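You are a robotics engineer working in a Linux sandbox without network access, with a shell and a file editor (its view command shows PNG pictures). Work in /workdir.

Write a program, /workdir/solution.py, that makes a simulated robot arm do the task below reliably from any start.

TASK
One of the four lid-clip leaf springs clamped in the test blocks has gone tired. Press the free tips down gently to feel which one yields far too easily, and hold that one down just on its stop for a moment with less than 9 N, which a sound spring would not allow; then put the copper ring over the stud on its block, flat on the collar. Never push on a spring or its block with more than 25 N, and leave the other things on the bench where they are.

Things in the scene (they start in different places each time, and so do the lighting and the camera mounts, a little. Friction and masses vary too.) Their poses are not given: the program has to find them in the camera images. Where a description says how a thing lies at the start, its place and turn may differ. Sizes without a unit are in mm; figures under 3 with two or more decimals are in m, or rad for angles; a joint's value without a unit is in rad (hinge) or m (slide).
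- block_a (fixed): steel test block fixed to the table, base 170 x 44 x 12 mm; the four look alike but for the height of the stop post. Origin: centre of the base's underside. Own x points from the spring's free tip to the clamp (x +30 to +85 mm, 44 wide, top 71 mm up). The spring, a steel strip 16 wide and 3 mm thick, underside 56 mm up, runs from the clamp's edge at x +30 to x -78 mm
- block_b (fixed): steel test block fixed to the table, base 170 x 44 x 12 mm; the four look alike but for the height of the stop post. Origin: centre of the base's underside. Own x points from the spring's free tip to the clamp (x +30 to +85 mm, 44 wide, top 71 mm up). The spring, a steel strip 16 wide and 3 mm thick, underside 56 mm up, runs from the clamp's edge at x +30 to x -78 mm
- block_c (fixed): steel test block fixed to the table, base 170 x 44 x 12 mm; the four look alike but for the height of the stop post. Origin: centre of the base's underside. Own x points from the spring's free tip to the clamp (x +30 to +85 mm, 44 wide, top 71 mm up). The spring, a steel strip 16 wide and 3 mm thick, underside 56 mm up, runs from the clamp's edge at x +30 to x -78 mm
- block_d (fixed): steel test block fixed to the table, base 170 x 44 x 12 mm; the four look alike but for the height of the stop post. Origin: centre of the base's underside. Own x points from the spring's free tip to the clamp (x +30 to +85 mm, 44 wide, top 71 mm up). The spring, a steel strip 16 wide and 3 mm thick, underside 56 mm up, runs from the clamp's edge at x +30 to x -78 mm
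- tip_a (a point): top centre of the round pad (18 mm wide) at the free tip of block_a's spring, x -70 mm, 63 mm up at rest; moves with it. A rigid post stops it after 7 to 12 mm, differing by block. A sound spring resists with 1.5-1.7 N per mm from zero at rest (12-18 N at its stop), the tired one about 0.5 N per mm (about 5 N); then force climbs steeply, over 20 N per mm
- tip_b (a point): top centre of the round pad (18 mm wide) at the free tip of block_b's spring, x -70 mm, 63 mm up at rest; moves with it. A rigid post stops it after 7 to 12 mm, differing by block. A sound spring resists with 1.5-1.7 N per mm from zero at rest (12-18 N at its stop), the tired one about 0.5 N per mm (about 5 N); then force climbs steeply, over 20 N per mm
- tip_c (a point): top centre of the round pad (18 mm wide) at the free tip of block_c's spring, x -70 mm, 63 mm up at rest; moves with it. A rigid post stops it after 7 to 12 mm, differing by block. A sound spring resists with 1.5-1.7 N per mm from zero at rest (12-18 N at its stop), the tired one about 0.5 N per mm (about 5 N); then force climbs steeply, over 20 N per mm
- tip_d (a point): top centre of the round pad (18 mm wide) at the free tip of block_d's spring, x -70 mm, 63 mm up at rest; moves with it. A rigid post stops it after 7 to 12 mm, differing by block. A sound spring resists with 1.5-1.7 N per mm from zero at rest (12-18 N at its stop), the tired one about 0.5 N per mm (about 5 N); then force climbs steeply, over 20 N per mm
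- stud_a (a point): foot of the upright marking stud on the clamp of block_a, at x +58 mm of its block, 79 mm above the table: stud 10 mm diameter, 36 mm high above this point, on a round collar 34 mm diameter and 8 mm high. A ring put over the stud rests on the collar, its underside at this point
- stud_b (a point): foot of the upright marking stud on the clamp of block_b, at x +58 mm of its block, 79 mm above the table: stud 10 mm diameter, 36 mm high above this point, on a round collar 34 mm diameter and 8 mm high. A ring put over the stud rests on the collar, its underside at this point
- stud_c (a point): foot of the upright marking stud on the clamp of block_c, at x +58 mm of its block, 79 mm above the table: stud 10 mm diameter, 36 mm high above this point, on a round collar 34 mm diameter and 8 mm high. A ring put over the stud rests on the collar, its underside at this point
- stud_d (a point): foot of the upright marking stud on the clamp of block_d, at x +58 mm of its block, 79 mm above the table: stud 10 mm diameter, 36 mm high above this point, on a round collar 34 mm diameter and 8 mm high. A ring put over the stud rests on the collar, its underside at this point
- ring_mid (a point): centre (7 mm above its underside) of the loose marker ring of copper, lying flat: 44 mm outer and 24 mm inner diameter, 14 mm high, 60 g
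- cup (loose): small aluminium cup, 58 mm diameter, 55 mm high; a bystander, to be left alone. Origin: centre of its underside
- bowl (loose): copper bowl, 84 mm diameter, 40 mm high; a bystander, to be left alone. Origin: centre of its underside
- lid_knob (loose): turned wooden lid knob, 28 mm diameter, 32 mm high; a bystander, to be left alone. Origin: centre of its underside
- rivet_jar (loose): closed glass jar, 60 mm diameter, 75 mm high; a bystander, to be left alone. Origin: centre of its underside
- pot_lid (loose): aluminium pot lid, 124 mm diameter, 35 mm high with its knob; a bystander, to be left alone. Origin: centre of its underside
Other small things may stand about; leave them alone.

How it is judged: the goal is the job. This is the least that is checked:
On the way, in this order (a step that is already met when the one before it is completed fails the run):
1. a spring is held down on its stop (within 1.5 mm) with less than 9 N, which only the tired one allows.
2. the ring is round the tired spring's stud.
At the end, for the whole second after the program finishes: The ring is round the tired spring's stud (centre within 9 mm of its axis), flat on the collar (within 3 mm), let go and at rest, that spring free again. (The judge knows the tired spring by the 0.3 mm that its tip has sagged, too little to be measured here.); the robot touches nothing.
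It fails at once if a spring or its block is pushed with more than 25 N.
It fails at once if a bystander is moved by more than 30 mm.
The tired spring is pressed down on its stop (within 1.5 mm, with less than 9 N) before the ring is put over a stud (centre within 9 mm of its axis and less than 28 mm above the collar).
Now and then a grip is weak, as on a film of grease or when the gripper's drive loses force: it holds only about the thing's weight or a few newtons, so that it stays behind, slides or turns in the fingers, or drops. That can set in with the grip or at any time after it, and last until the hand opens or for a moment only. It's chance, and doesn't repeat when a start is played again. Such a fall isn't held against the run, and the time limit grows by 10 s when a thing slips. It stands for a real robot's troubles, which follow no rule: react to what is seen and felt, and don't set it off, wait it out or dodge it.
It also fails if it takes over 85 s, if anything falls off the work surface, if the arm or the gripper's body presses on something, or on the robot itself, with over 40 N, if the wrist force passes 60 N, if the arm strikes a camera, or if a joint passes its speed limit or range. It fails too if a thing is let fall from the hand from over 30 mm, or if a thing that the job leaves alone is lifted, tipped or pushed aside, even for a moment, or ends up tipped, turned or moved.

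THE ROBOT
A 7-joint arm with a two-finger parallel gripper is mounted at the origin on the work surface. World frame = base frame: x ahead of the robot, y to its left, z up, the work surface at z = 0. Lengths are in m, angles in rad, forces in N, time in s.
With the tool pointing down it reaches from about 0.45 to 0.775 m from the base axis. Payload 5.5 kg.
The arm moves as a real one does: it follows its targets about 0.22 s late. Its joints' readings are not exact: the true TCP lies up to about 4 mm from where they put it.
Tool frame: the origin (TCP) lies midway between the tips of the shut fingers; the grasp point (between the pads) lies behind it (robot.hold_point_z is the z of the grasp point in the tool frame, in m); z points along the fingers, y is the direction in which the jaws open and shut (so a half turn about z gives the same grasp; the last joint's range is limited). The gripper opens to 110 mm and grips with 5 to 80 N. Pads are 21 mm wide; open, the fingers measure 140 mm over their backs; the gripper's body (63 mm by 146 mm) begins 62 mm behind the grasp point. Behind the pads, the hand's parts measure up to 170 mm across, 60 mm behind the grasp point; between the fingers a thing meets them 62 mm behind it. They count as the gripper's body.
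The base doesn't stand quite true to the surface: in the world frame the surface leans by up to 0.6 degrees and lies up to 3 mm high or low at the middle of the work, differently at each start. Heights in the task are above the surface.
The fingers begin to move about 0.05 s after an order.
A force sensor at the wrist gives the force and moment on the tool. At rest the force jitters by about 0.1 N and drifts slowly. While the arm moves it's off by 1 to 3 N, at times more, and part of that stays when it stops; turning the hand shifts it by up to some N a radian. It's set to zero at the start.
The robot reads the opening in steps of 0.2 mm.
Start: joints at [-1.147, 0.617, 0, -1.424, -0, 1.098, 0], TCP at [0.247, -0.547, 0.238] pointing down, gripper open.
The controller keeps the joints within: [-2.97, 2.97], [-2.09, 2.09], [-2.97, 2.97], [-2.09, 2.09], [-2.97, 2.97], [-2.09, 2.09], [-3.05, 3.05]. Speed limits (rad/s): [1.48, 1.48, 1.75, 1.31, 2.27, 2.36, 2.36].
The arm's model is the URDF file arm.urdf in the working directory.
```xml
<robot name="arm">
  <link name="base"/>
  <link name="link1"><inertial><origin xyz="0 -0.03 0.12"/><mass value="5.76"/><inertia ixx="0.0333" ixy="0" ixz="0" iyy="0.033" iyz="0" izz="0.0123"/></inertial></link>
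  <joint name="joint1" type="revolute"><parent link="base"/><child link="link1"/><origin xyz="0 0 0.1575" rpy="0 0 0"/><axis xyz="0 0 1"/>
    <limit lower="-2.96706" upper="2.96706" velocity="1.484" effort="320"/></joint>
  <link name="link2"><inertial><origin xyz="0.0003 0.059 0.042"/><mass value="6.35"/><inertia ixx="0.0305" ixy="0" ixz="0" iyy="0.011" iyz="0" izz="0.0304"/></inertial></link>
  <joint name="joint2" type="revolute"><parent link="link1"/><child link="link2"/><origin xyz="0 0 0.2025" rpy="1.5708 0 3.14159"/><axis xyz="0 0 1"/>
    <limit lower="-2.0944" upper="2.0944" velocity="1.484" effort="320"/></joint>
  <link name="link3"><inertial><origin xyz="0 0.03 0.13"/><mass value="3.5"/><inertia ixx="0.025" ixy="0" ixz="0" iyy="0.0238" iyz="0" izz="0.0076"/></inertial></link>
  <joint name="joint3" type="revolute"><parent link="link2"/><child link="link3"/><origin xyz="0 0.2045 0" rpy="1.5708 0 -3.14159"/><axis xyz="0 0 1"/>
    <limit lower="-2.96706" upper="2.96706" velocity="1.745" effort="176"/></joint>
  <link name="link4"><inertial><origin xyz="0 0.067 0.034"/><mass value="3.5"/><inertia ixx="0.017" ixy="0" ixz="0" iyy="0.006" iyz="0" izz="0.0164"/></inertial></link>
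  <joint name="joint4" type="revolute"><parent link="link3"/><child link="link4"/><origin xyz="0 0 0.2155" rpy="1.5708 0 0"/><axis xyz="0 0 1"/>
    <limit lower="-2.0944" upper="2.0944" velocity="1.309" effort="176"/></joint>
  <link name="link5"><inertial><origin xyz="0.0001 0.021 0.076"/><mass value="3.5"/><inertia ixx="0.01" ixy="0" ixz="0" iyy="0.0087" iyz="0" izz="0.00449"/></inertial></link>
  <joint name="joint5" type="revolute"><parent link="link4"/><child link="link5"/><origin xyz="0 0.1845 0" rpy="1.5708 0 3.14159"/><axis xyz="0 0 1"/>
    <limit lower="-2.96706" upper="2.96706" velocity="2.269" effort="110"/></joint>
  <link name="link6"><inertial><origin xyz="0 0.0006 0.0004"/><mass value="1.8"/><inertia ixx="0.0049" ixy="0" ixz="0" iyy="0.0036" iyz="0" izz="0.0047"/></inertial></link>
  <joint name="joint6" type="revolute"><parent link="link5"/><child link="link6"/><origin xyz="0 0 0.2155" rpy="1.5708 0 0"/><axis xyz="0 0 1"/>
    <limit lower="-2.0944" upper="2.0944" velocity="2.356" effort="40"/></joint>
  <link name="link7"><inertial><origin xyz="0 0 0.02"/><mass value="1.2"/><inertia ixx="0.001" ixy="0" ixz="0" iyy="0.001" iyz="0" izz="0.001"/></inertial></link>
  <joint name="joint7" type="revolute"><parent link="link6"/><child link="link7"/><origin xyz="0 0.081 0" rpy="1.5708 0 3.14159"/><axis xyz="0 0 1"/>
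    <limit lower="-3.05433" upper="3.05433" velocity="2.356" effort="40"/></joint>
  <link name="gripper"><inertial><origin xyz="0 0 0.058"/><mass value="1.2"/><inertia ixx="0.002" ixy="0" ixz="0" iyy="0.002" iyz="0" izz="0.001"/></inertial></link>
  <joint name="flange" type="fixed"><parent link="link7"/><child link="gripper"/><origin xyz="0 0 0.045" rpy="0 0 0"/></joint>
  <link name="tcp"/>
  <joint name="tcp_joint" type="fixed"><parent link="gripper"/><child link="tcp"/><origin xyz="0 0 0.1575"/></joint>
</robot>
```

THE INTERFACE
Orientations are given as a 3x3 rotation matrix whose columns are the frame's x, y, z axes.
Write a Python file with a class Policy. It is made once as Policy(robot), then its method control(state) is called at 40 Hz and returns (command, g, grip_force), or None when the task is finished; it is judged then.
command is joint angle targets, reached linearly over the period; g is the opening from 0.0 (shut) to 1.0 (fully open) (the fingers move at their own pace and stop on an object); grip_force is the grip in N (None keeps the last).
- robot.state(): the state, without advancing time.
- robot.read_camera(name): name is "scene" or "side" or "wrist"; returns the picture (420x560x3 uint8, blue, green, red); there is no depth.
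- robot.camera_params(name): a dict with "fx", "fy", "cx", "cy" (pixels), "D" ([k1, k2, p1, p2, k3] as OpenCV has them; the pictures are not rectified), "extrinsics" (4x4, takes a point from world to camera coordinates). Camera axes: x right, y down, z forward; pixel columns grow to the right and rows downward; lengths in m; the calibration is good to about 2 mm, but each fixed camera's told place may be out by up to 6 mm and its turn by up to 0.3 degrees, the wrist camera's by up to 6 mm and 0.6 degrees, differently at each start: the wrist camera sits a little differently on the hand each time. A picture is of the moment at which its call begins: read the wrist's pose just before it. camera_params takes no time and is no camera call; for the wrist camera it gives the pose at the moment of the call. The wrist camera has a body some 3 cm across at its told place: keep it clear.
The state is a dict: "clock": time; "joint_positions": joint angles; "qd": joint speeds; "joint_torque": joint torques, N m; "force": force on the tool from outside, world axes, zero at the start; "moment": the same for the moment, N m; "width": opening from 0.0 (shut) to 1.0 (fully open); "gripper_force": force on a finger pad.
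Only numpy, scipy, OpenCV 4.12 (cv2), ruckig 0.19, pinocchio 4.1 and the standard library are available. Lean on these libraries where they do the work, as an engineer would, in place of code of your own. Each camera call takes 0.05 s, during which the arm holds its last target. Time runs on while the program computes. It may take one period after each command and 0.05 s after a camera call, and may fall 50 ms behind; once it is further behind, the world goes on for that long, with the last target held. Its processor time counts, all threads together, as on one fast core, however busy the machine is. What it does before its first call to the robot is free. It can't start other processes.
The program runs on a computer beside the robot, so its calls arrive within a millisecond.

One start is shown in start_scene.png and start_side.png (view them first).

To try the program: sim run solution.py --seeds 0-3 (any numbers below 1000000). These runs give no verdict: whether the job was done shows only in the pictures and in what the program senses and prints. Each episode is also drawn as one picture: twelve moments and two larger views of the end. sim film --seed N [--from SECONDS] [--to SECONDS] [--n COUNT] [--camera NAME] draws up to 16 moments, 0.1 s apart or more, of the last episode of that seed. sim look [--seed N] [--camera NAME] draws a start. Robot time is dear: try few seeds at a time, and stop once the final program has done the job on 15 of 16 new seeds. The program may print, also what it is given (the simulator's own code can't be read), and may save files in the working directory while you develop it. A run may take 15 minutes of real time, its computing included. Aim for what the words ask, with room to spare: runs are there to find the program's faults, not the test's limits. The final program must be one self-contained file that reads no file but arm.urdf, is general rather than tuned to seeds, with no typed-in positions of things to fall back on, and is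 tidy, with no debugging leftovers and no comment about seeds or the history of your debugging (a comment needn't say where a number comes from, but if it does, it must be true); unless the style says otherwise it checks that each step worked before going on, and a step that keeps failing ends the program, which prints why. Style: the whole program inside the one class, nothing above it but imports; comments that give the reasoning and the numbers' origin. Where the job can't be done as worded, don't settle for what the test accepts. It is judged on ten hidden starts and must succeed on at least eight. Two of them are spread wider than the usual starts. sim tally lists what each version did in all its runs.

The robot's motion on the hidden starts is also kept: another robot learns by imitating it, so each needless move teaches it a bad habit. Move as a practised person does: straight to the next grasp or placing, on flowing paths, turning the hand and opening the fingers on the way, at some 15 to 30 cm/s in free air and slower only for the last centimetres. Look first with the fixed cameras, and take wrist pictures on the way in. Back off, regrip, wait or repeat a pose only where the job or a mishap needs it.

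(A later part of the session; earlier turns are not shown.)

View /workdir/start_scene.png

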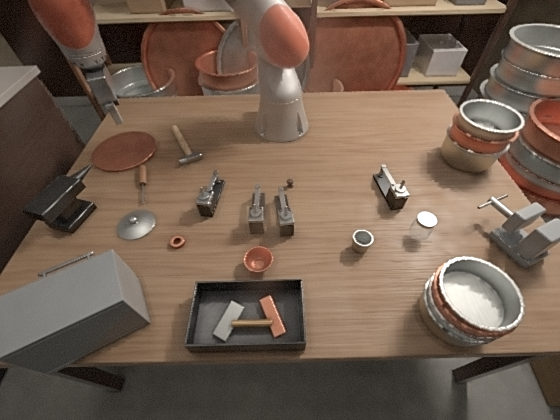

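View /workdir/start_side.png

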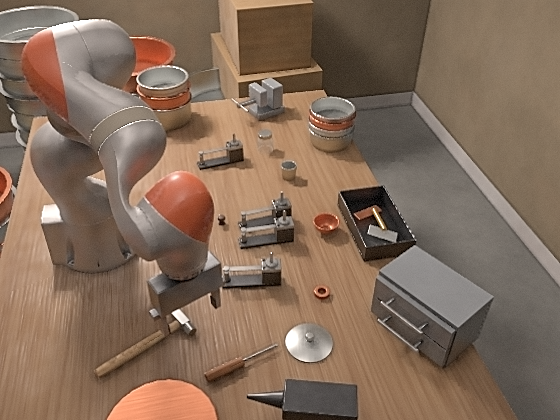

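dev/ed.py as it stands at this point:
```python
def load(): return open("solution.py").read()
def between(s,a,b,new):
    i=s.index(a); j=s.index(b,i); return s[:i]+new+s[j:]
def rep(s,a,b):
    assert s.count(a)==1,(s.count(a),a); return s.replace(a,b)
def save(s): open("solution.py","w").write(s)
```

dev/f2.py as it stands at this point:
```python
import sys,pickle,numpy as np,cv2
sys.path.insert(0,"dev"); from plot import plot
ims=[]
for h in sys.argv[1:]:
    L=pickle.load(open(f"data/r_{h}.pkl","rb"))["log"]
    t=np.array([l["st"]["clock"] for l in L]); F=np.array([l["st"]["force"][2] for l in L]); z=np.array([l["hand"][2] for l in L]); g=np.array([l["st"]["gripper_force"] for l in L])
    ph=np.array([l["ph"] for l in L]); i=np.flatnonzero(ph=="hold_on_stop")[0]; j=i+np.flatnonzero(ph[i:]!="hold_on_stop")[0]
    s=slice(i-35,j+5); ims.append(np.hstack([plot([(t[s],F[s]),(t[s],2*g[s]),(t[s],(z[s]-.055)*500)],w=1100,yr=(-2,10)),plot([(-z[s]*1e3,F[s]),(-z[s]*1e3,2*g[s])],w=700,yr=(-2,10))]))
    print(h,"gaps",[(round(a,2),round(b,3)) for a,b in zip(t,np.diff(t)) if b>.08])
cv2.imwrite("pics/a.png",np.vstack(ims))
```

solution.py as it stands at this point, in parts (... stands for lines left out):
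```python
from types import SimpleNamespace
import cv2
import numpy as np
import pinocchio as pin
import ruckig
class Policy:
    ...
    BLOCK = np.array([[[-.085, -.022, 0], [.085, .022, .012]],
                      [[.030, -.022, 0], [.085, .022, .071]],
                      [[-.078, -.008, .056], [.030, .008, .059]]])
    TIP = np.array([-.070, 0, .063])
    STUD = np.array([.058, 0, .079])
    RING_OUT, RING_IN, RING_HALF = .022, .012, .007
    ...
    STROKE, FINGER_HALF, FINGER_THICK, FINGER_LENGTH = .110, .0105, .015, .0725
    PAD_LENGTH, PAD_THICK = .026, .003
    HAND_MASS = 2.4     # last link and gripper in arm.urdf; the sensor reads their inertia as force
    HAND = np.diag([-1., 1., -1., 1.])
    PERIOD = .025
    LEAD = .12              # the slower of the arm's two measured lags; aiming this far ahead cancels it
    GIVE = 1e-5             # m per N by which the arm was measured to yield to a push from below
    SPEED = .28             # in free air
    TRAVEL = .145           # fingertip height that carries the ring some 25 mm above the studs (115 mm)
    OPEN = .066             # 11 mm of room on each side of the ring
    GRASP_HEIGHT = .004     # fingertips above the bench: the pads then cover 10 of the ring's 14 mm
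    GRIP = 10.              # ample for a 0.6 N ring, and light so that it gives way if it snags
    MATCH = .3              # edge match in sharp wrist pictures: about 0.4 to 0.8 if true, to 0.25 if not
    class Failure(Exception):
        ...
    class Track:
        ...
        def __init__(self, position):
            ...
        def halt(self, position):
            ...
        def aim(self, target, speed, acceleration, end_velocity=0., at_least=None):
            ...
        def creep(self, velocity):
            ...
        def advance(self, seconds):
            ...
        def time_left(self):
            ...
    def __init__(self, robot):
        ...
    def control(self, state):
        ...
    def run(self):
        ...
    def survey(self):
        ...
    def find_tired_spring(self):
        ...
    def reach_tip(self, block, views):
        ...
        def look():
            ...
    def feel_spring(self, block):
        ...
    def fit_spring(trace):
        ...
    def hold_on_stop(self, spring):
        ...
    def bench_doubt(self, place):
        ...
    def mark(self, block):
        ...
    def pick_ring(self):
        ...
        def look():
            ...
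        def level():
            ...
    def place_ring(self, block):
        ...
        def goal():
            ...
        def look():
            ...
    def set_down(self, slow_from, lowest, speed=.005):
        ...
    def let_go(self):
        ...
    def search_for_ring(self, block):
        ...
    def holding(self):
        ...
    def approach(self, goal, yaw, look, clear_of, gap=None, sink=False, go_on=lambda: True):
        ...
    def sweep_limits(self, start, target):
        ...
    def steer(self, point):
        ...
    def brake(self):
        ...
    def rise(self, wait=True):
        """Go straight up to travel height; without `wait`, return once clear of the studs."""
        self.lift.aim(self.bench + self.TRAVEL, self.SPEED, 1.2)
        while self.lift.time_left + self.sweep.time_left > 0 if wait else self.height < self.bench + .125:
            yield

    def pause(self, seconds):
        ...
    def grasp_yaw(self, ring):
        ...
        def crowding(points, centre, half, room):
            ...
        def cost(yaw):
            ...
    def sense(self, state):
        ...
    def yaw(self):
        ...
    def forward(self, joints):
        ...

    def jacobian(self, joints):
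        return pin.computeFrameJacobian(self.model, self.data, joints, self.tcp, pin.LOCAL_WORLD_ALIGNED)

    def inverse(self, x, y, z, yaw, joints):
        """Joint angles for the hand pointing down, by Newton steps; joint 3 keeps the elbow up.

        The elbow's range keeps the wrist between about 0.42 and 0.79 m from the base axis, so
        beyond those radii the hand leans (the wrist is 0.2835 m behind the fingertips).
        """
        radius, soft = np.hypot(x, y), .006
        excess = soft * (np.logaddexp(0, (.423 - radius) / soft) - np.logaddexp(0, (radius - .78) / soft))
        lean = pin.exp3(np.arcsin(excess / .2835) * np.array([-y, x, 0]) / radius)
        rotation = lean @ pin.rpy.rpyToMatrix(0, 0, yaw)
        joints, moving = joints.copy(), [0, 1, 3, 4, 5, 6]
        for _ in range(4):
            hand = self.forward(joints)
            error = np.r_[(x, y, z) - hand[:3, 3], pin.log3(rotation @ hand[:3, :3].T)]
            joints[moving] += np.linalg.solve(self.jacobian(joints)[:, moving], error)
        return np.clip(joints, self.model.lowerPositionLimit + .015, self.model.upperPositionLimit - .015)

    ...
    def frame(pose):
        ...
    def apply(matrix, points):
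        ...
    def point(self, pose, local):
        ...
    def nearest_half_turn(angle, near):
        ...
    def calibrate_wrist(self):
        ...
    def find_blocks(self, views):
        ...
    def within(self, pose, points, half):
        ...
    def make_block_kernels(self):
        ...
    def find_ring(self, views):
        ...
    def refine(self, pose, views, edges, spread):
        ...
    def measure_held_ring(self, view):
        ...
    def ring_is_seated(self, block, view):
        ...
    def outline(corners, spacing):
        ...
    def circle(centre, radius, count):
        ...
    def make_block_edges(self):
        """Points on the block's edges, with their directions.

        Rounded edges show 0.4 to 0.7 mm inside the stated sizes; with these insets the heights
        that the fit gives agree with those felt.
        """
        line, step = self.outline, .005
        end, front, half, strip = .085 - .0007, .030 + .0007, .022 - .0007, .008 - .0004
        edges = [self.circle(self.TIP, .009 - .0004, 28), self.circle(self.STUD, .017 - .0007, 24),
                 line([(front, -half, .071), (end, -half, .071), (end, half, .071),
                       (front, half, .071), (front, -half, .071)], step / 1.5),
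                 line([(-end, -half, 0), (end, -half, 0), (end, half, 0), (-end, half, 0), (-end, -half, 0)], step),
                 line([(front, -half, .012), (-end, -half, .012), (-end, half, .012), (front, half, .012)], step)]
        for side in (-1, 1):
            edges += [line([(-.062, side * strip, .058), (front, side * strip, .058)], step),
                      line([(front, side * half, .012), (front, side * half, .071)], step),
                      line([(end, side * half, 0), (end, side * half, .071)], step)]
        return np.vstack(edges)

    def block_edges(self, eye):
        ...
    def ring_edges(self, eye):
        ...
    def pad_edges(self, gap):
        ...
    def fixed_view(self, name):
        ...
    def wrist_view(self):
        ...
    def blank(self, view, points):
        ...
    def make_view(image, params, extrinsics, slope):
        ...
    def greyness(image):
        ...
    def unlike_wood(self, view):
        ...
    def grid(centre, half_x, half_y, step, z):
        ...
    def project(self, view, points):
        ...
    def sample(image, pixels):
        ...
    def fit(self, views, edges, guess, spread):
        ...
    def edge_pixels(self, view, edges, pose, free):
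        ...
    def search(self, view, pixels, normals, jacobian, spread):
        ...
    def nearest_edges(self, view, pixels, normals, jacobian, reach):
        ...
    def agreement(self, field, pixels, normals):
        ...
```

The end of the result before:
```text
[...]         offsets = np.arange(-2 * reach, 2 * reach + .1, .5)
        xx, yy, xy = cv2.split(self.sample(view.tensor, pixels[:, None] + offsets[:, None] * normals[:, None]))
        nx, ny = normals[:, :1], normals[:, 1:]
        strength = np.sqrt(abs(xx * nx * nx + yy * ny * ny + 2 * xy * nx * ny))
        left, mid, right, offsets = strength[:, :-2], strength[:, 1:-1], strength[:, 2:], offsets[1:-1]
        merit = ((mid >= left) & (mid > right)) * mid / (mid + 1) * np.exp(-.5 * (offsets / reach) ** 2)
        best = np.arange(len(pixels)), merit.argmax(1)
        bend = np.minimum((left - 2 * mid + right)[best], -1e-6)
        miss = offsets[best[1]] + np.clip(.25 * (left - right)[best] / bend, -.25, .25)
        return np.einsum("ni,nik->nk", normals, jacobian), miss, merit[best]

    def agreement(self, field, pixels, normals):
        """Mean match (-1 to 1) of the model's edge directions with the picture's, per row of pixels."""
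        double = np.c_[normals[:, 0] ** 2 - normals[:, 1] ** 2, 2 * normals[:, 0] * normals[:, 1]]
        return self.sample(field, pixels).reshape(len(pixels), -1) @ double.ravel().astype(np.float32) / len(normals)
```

```bash
cd /workdir; cat > dev/e8.py <<'E'
from ed import *
s=load()
s=rep(s,'''The elbow's range keeps the wrist between about 0.42 and 0.79 m from the base axis, so
        beyond those radii the hand leans (the wrist is 0.2835 m behind the fingertips).''','''Nearer than 0.42 m to the base axis the elbow meets its limit, and beyond 0.78 m it is almost
        straight, so there the hand leans instead (the wrist is 0.2835 m behind the fingertips).''')
s=rep(s,"that the fit gives agree with those felt.","that the fit gives agree with those felt to a few mm.")
s=rep(s,'''        while self.lift.time_left + self.sweep.time_left > 0 if wait else self.height < self.bench + .125:
            yield
''','''        while self.height < self.bench + .125:
            yield
        while wait and self.lift.time_left + self.sweep.time_left > 0:
            yield
''')
save(s)
E
python3 dev/e8.py; sim run solution.py --seeds 100-107 | tee dev/o1.txt | grep -v "Spring at"
```

```text
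seed 100: ran (25.12 s, 0.6 s of it while the program computed)
  peaks (forces smoothed over 0.04 s; joint_speed as a share of its limit): {'wrist_N': 7.65, 'joint_speed': 0.5}
  printed:
    Held on its stop, 8.5 mm down, with 5.7 N.
    The ring is on the collar, 0.6 mm off the stud's axis.
seed 101: ran (20.06 s, 0.61 s of it while the program computed)
  peaks (forces smoothed over 0.04 s; joint_speed as a share of its limit): {'wrist_N': 7.43, 'joint_speed': 0.55}
  printed:
    Held on its stop, 8.8 mm down, with 6.1 N.
    The ring is on the collar, 0.2 mm off the stud's axis.
seed 102: ran (25.61 s, 0.51 s of it while the program computed)
  peaks (forces smoothed over 0.04 s; joint_speed as a share of its limit): {'wrist_N': 7.82, 'joint_speed': 0.67}
  printed:
    Held on its stop, 9.6 mm down, with 6.2 N.
    The ring is on the collar, 0.1 mm off the stud's axis.
seed 103: ran (19.4 s, 0.65 s of it while the program computed)
  peaks (forces smoothed over 0.04 s; joint_speed as a share of its limit): {'wrist_N': 7.09, 'joint_speed': 0.5}
  printed:
    Held on its stop, 9.5 mm down, with 6.1 N.
    The ring is on the collar, 0.3 mm off the stud's axis.
seed 104: ran (19.11 s, 0.68 s of it while the program computed)
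  peaks (forces smoothed over 0.04 s; joint_speed as a share of its limit): {'wrist_N': 7.81, 'joint_speed': 0.42}
  printed:
    Held on its stop, 9.4 mm down, with 6.2 N.
    The ring is on the collar, 0.3 mm off the stud's axis.
seed 105: ran (17.83 s, 0.26 s of it while the program computed)
  peaks (forces smoothed over 0.04 s; joint_speed as a share of its limit): {'wrist_N': 7.84, 'joint_speed': 0.57}
  printed:
    Held on its stop, 9.2 mm down, with 5.5 N.
    The ring is on the collar, 0.2 mm off the stud's axis.
seed 106: ran (17.43 s, 0.78 s of it while the program computed)
  peaks (forces smoothed over 0.04 s; joint_speed as a share of its limit): {'wrist_N': 7.81, 'joint_speed': 0.58}
  printed:
    Held on its stop, 9.5 mm down, with 5.9 N.
    The ring is on the collar, 0.2 mm off the stud's axis.
seed 107: ran (20.76 s, 0.61 s of it while the program computed)
  peaks (forces smoothed over 0.04 s; joint_speed as a share of its limit): {'wrist_N': 7.71, 'joint_speed': 0.53}
  printed:
    Held on its stop, 9.1 mm down, with 5.5 N.
    The ring is on the collar, 0.9 mm off the stud's axis.
seed 100 drawn, picture: /workdir/pics/film_49_100.png
seed 101 drawn, picture: /workdir/pics/film_49_101.png
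seed 102 drawn, picture: /workdir/pics/film_49_102.png
seed 103 drawn, picture: /workdir/pics/film_49_103.png
seed 104 drawn, picture: /workdir/pics/film_49_104.png
seed 105 drawn, picture: /workdir/pics/film_49_105.png
seed 106 drawn, picture: /workdir/pics/film_49_106.png
seed 107 drawn, picture: /workdir/pics/film_49_107.png
8 run
```

```bash
cd /workdir; sim run solution.py --seeds 108-115 | tee dev/o2.txt | grep -v "Spring at\|drawn"; cat dev/o1.txt dev/o2.txt | awk '/Spring at/{print $7}' | sort -n | tr '\n' ' '; echo; python3 - <<'E'
import cv2,glob,numpy as np
t=[]
for s in range(100,116):
    im=cv2.imread(glob.glob(f"pics/film_*_{s}.png")[0])[675:]; im=cv2.resize(np.hstack([im[:,100:500],im[:,700:1100]]),None,fx=.65,fy=.65,interpolation=cv2.INTER_AREA); cv2.putText(im,str(s),(5,22),0,.7,(255,255,0),2); t.append(im)
cv2.imwrite("pics/a.png",np.vstack([np.hstack(t[i:i+4]) for i in range(0,16,4)]))
E
sim tally
```

View /workdir/pics/a.png

```text
seed 108: ran (17.32 s, 0.34 s of it while the program computed)
  peaks (forces smoothed over 0.04 s; joint_speed as a share of its limit): {'wrist_N': 7.48, 'joint_speed': 0.37}
  printed:
    Held on its stop, 8.9 mm down, with 6.1 N.
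    The ring is on the collar, 0.2 mm off the stud's axis.
seed 109: ran (18.28 s, 1.16 s of it while the program computed)
  peaks (forces smoothed over 0.04 s; joint_speed as a share of its limit): {'wrist_N': 7.38, 'joint_speed': 0.41}
  printed:
    Held on its stop, 9.6 mm down, with 5.6 N.
    The ring is on the collar, 0.5 mm off the stud's axis.
seed 110: ran (17.77 s, 0.49 s of it while the program computed)
  peaks (forces smoothed over 0.04 s; joint_speed as a share of its limit): {'wrist_N': 7.04, 'joint_speed': 0.53}
  printed:
    Held on its stop, 9.3 mm down, with 6.2 N.
    The ring is on the collar, 0.4 mm off the stud's axis.
seed 111: ran (19.72 s, 0.32 s of it while the program computed)
  peaks (forces smoothed over 0.04 s; joint_speed as a share of its limit): {'wrist_N': 7.52, 'joint_speed': 0.54}
  printed:
    Held on its stop, 9.2 mm down, with 5.7 N.
    The ring is on the collar, 0.6 mm off the stud's axis.
seed 112: ran (23.3 s, 0.3 s of it while the program computed)
  peaks (forces smoothed over 0.04 s; joint_speed as a share of its limit): {'wrist_N': 7.92, 'joint_speed': 0.58}
  printed:
    Held on its stop, 9.3 mm down, with 5.9 N.
    The ring is on the collar, 0.4 mm off the stud's axis.
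seed 113: ran (18.08 s, 0.33 s of it while the program computed)
  peaks (forces smoothed over 0.04 s; joint_speed as a share of its limit): {'wrist_N': 7.61, 'joint_speed': 0.53}
  printed:
    Held on its stop, 9.5 mm down, with 5.8 N.
    The ring is on the collar, 0.3 mm off the stud's axis.
seed 114: ran (18.14 s, 0.39 s of it while the program computed)
  peaks (forces smoothed over 0.04 s; joint_speed as a share of its limit): {'wrist_N': 7.33, 'joint_speed': 0.65}
  printed:
    Held on its stop, 9.4 mm down, with 5.7 N.
    The ring is on the collar, 0.8 mm off the stud's axis.
seed 115: ran (16.92 s, 0.4 s of it while the program computed)
  peaks (forces smoothed over 0.04 s; joint_speed as a share of its limit): {'wrist_N': 7.59, 'joint_speed': 0.39}
  printed:
    Held on its stop, 9.3 mm down, with 5.7 N.
    The ring is on the collar, 0.6 mm off the stud's axis.
8 run
0.51 0.52 0.53 0.56 0.56 0.57 0.58 0.60 0.61 0.62 0.63 0.63 0.65 0.66 0.67 0.67 1.52 1.56 1.56 1.59 1.66 1.67 1.71 1.74 1.74 1.75 1.76 1.77 1.78 1.82 1.82 1.84 1.85 1.86 1.90 1.94 1.95 1.95 
version 1, dev/cap.py: 12 runs, on seeds 0-11; peak wrist force 0 N, highest fall 0 mm, largest shift of a thing to be left alone 0 mm
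version 2, dev/cap2.py: 3 runs, on seeds 0,6,10; peak wrist force 2 N, highest fall 0 mm, largest shift of a thing to be left alone 0 mm
version 3, dev/dbg.py: 2 runs, on seeds 0-1; peak wrist force 10 N, highest fall 11 mm, largest shift of a thing to be left alone 0 mm
version 4, dev/dbg.py: 3 runs, on seeds 0-2; peak wrist force 8 N, highest fall 0 mm, largest shift of a thing to be left alone 0 mm
version 5, dev/dbg.py: 3 runs, on seeds 0-2; peak wrist force 39 N, highest fall 0 mm, largest shift of a thing to be left alone 0 mm
version 6, dev/dbg.py: 6 runs, on seeds 1,3,5,7,9-10; peak wrist force 8 N, highest fall 0 mm, largest shift of a thing to be left alone 0 mm
version 7, dev/dbg.py: 1 runs, on seeds 2; peak wrist force 7 N, highest fall 0 mm, largest shift of a thing to be left alone 0 mm
version 8, dev/dbg.py: 1 runs, on seeds 3; peak wrist force 7 N, highest fall 112 mm, largest shift of a thing to be left alone 0 mm
version 9, dev/dbg.py: 1 runs, on seeds 9; peak wrist force 13 N, highest fall 0 mm, largest shift of a thing to be left alone 0 mm
version 10, dev/dbg.py: 1 runs, on seeds 4; peak wrist force 7 N, highest fall 48 mm, largest shift of a thing to be left alone 0 mm
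version 11, dev/dbg.py: 8 runs, on seeds 20-27; peak wrist force 8 N, highest fall 0 mm, largest shift of a thing to be left alone 0 mm
version 12, solution.py as it stands: 16 runs, on seeds 100-115; peak wrist force 8 N, highest fall 0 mm, largest shift of a thing to be left alone 0 mm
```

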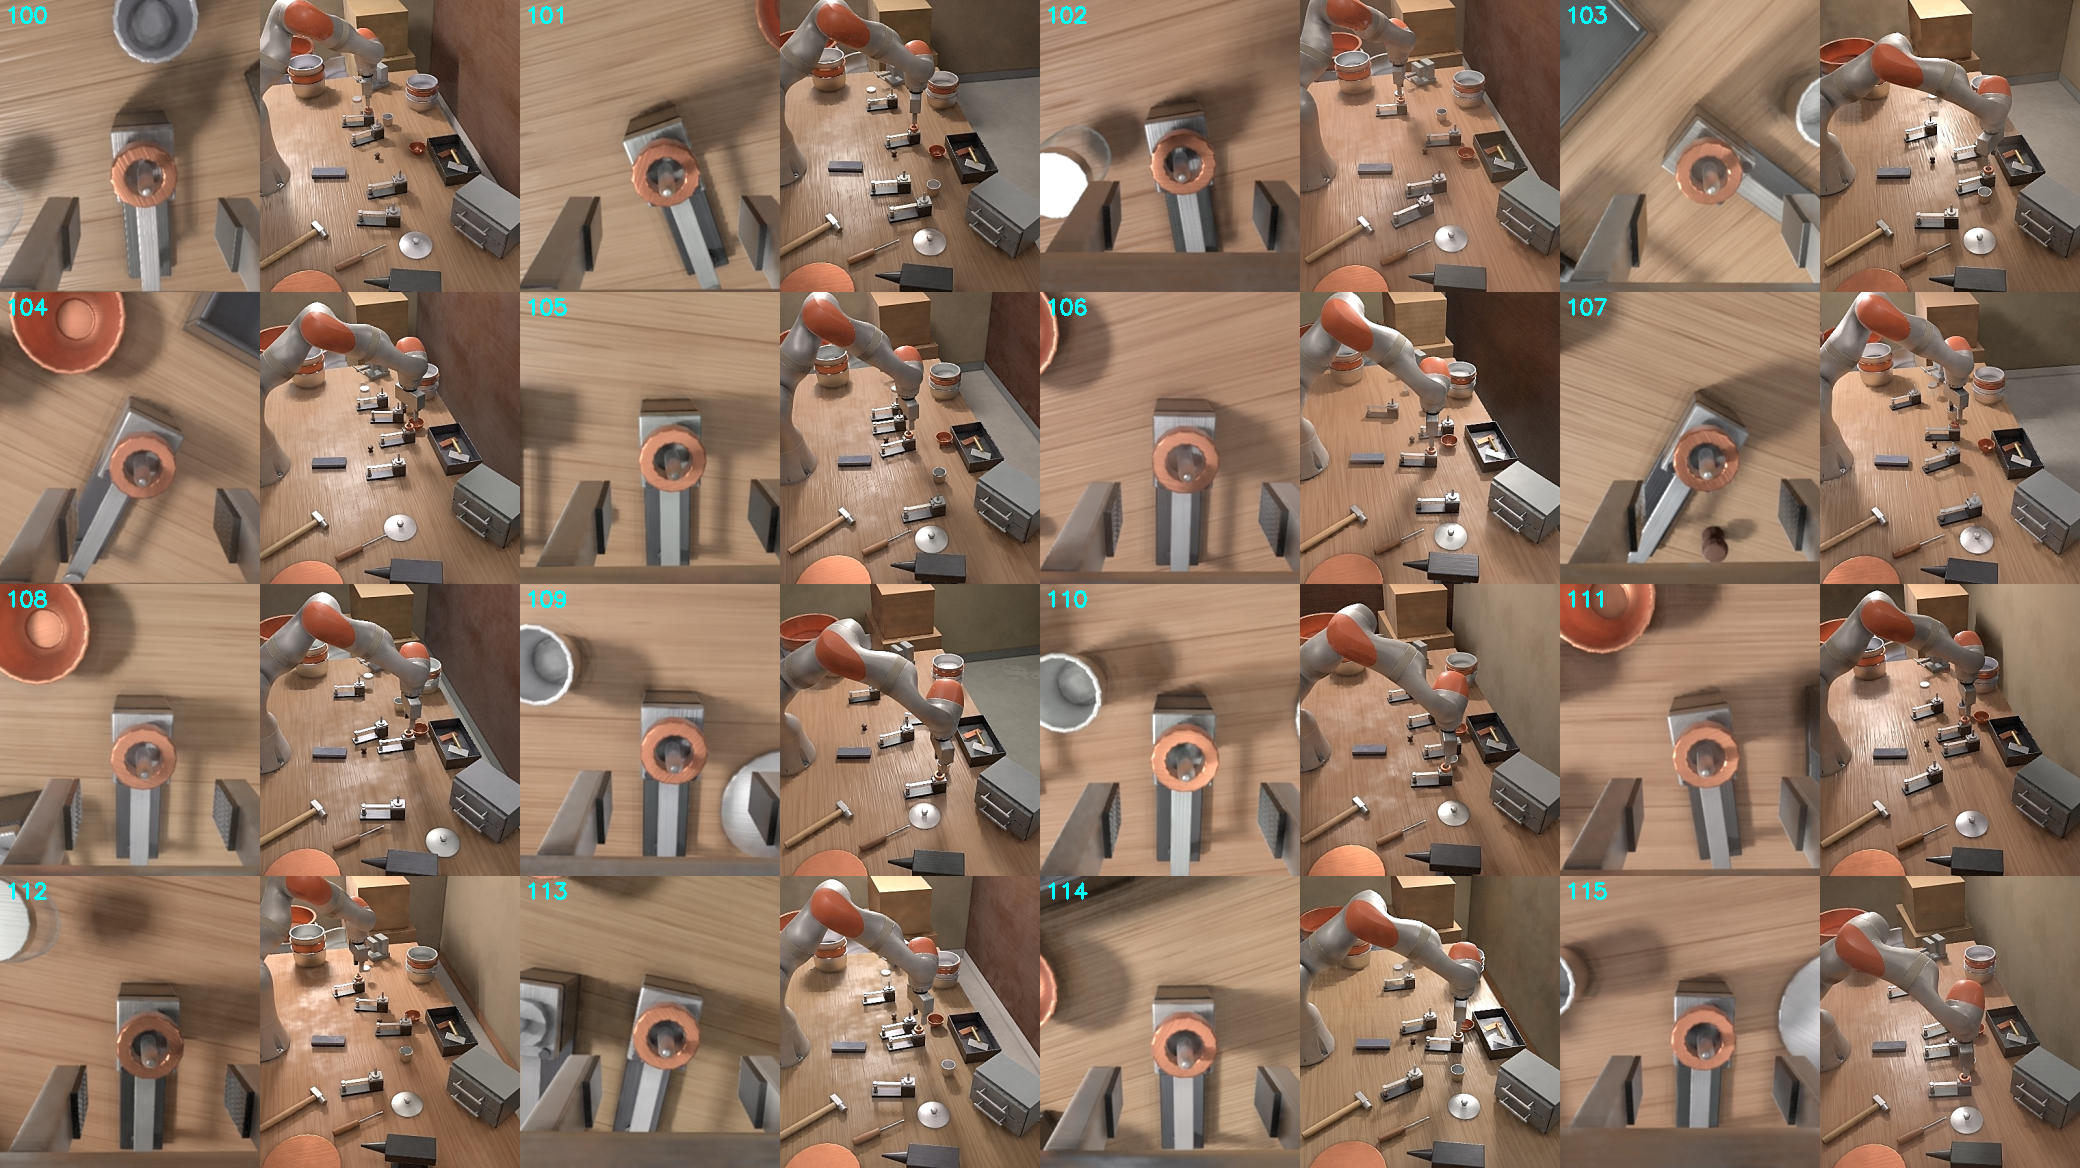

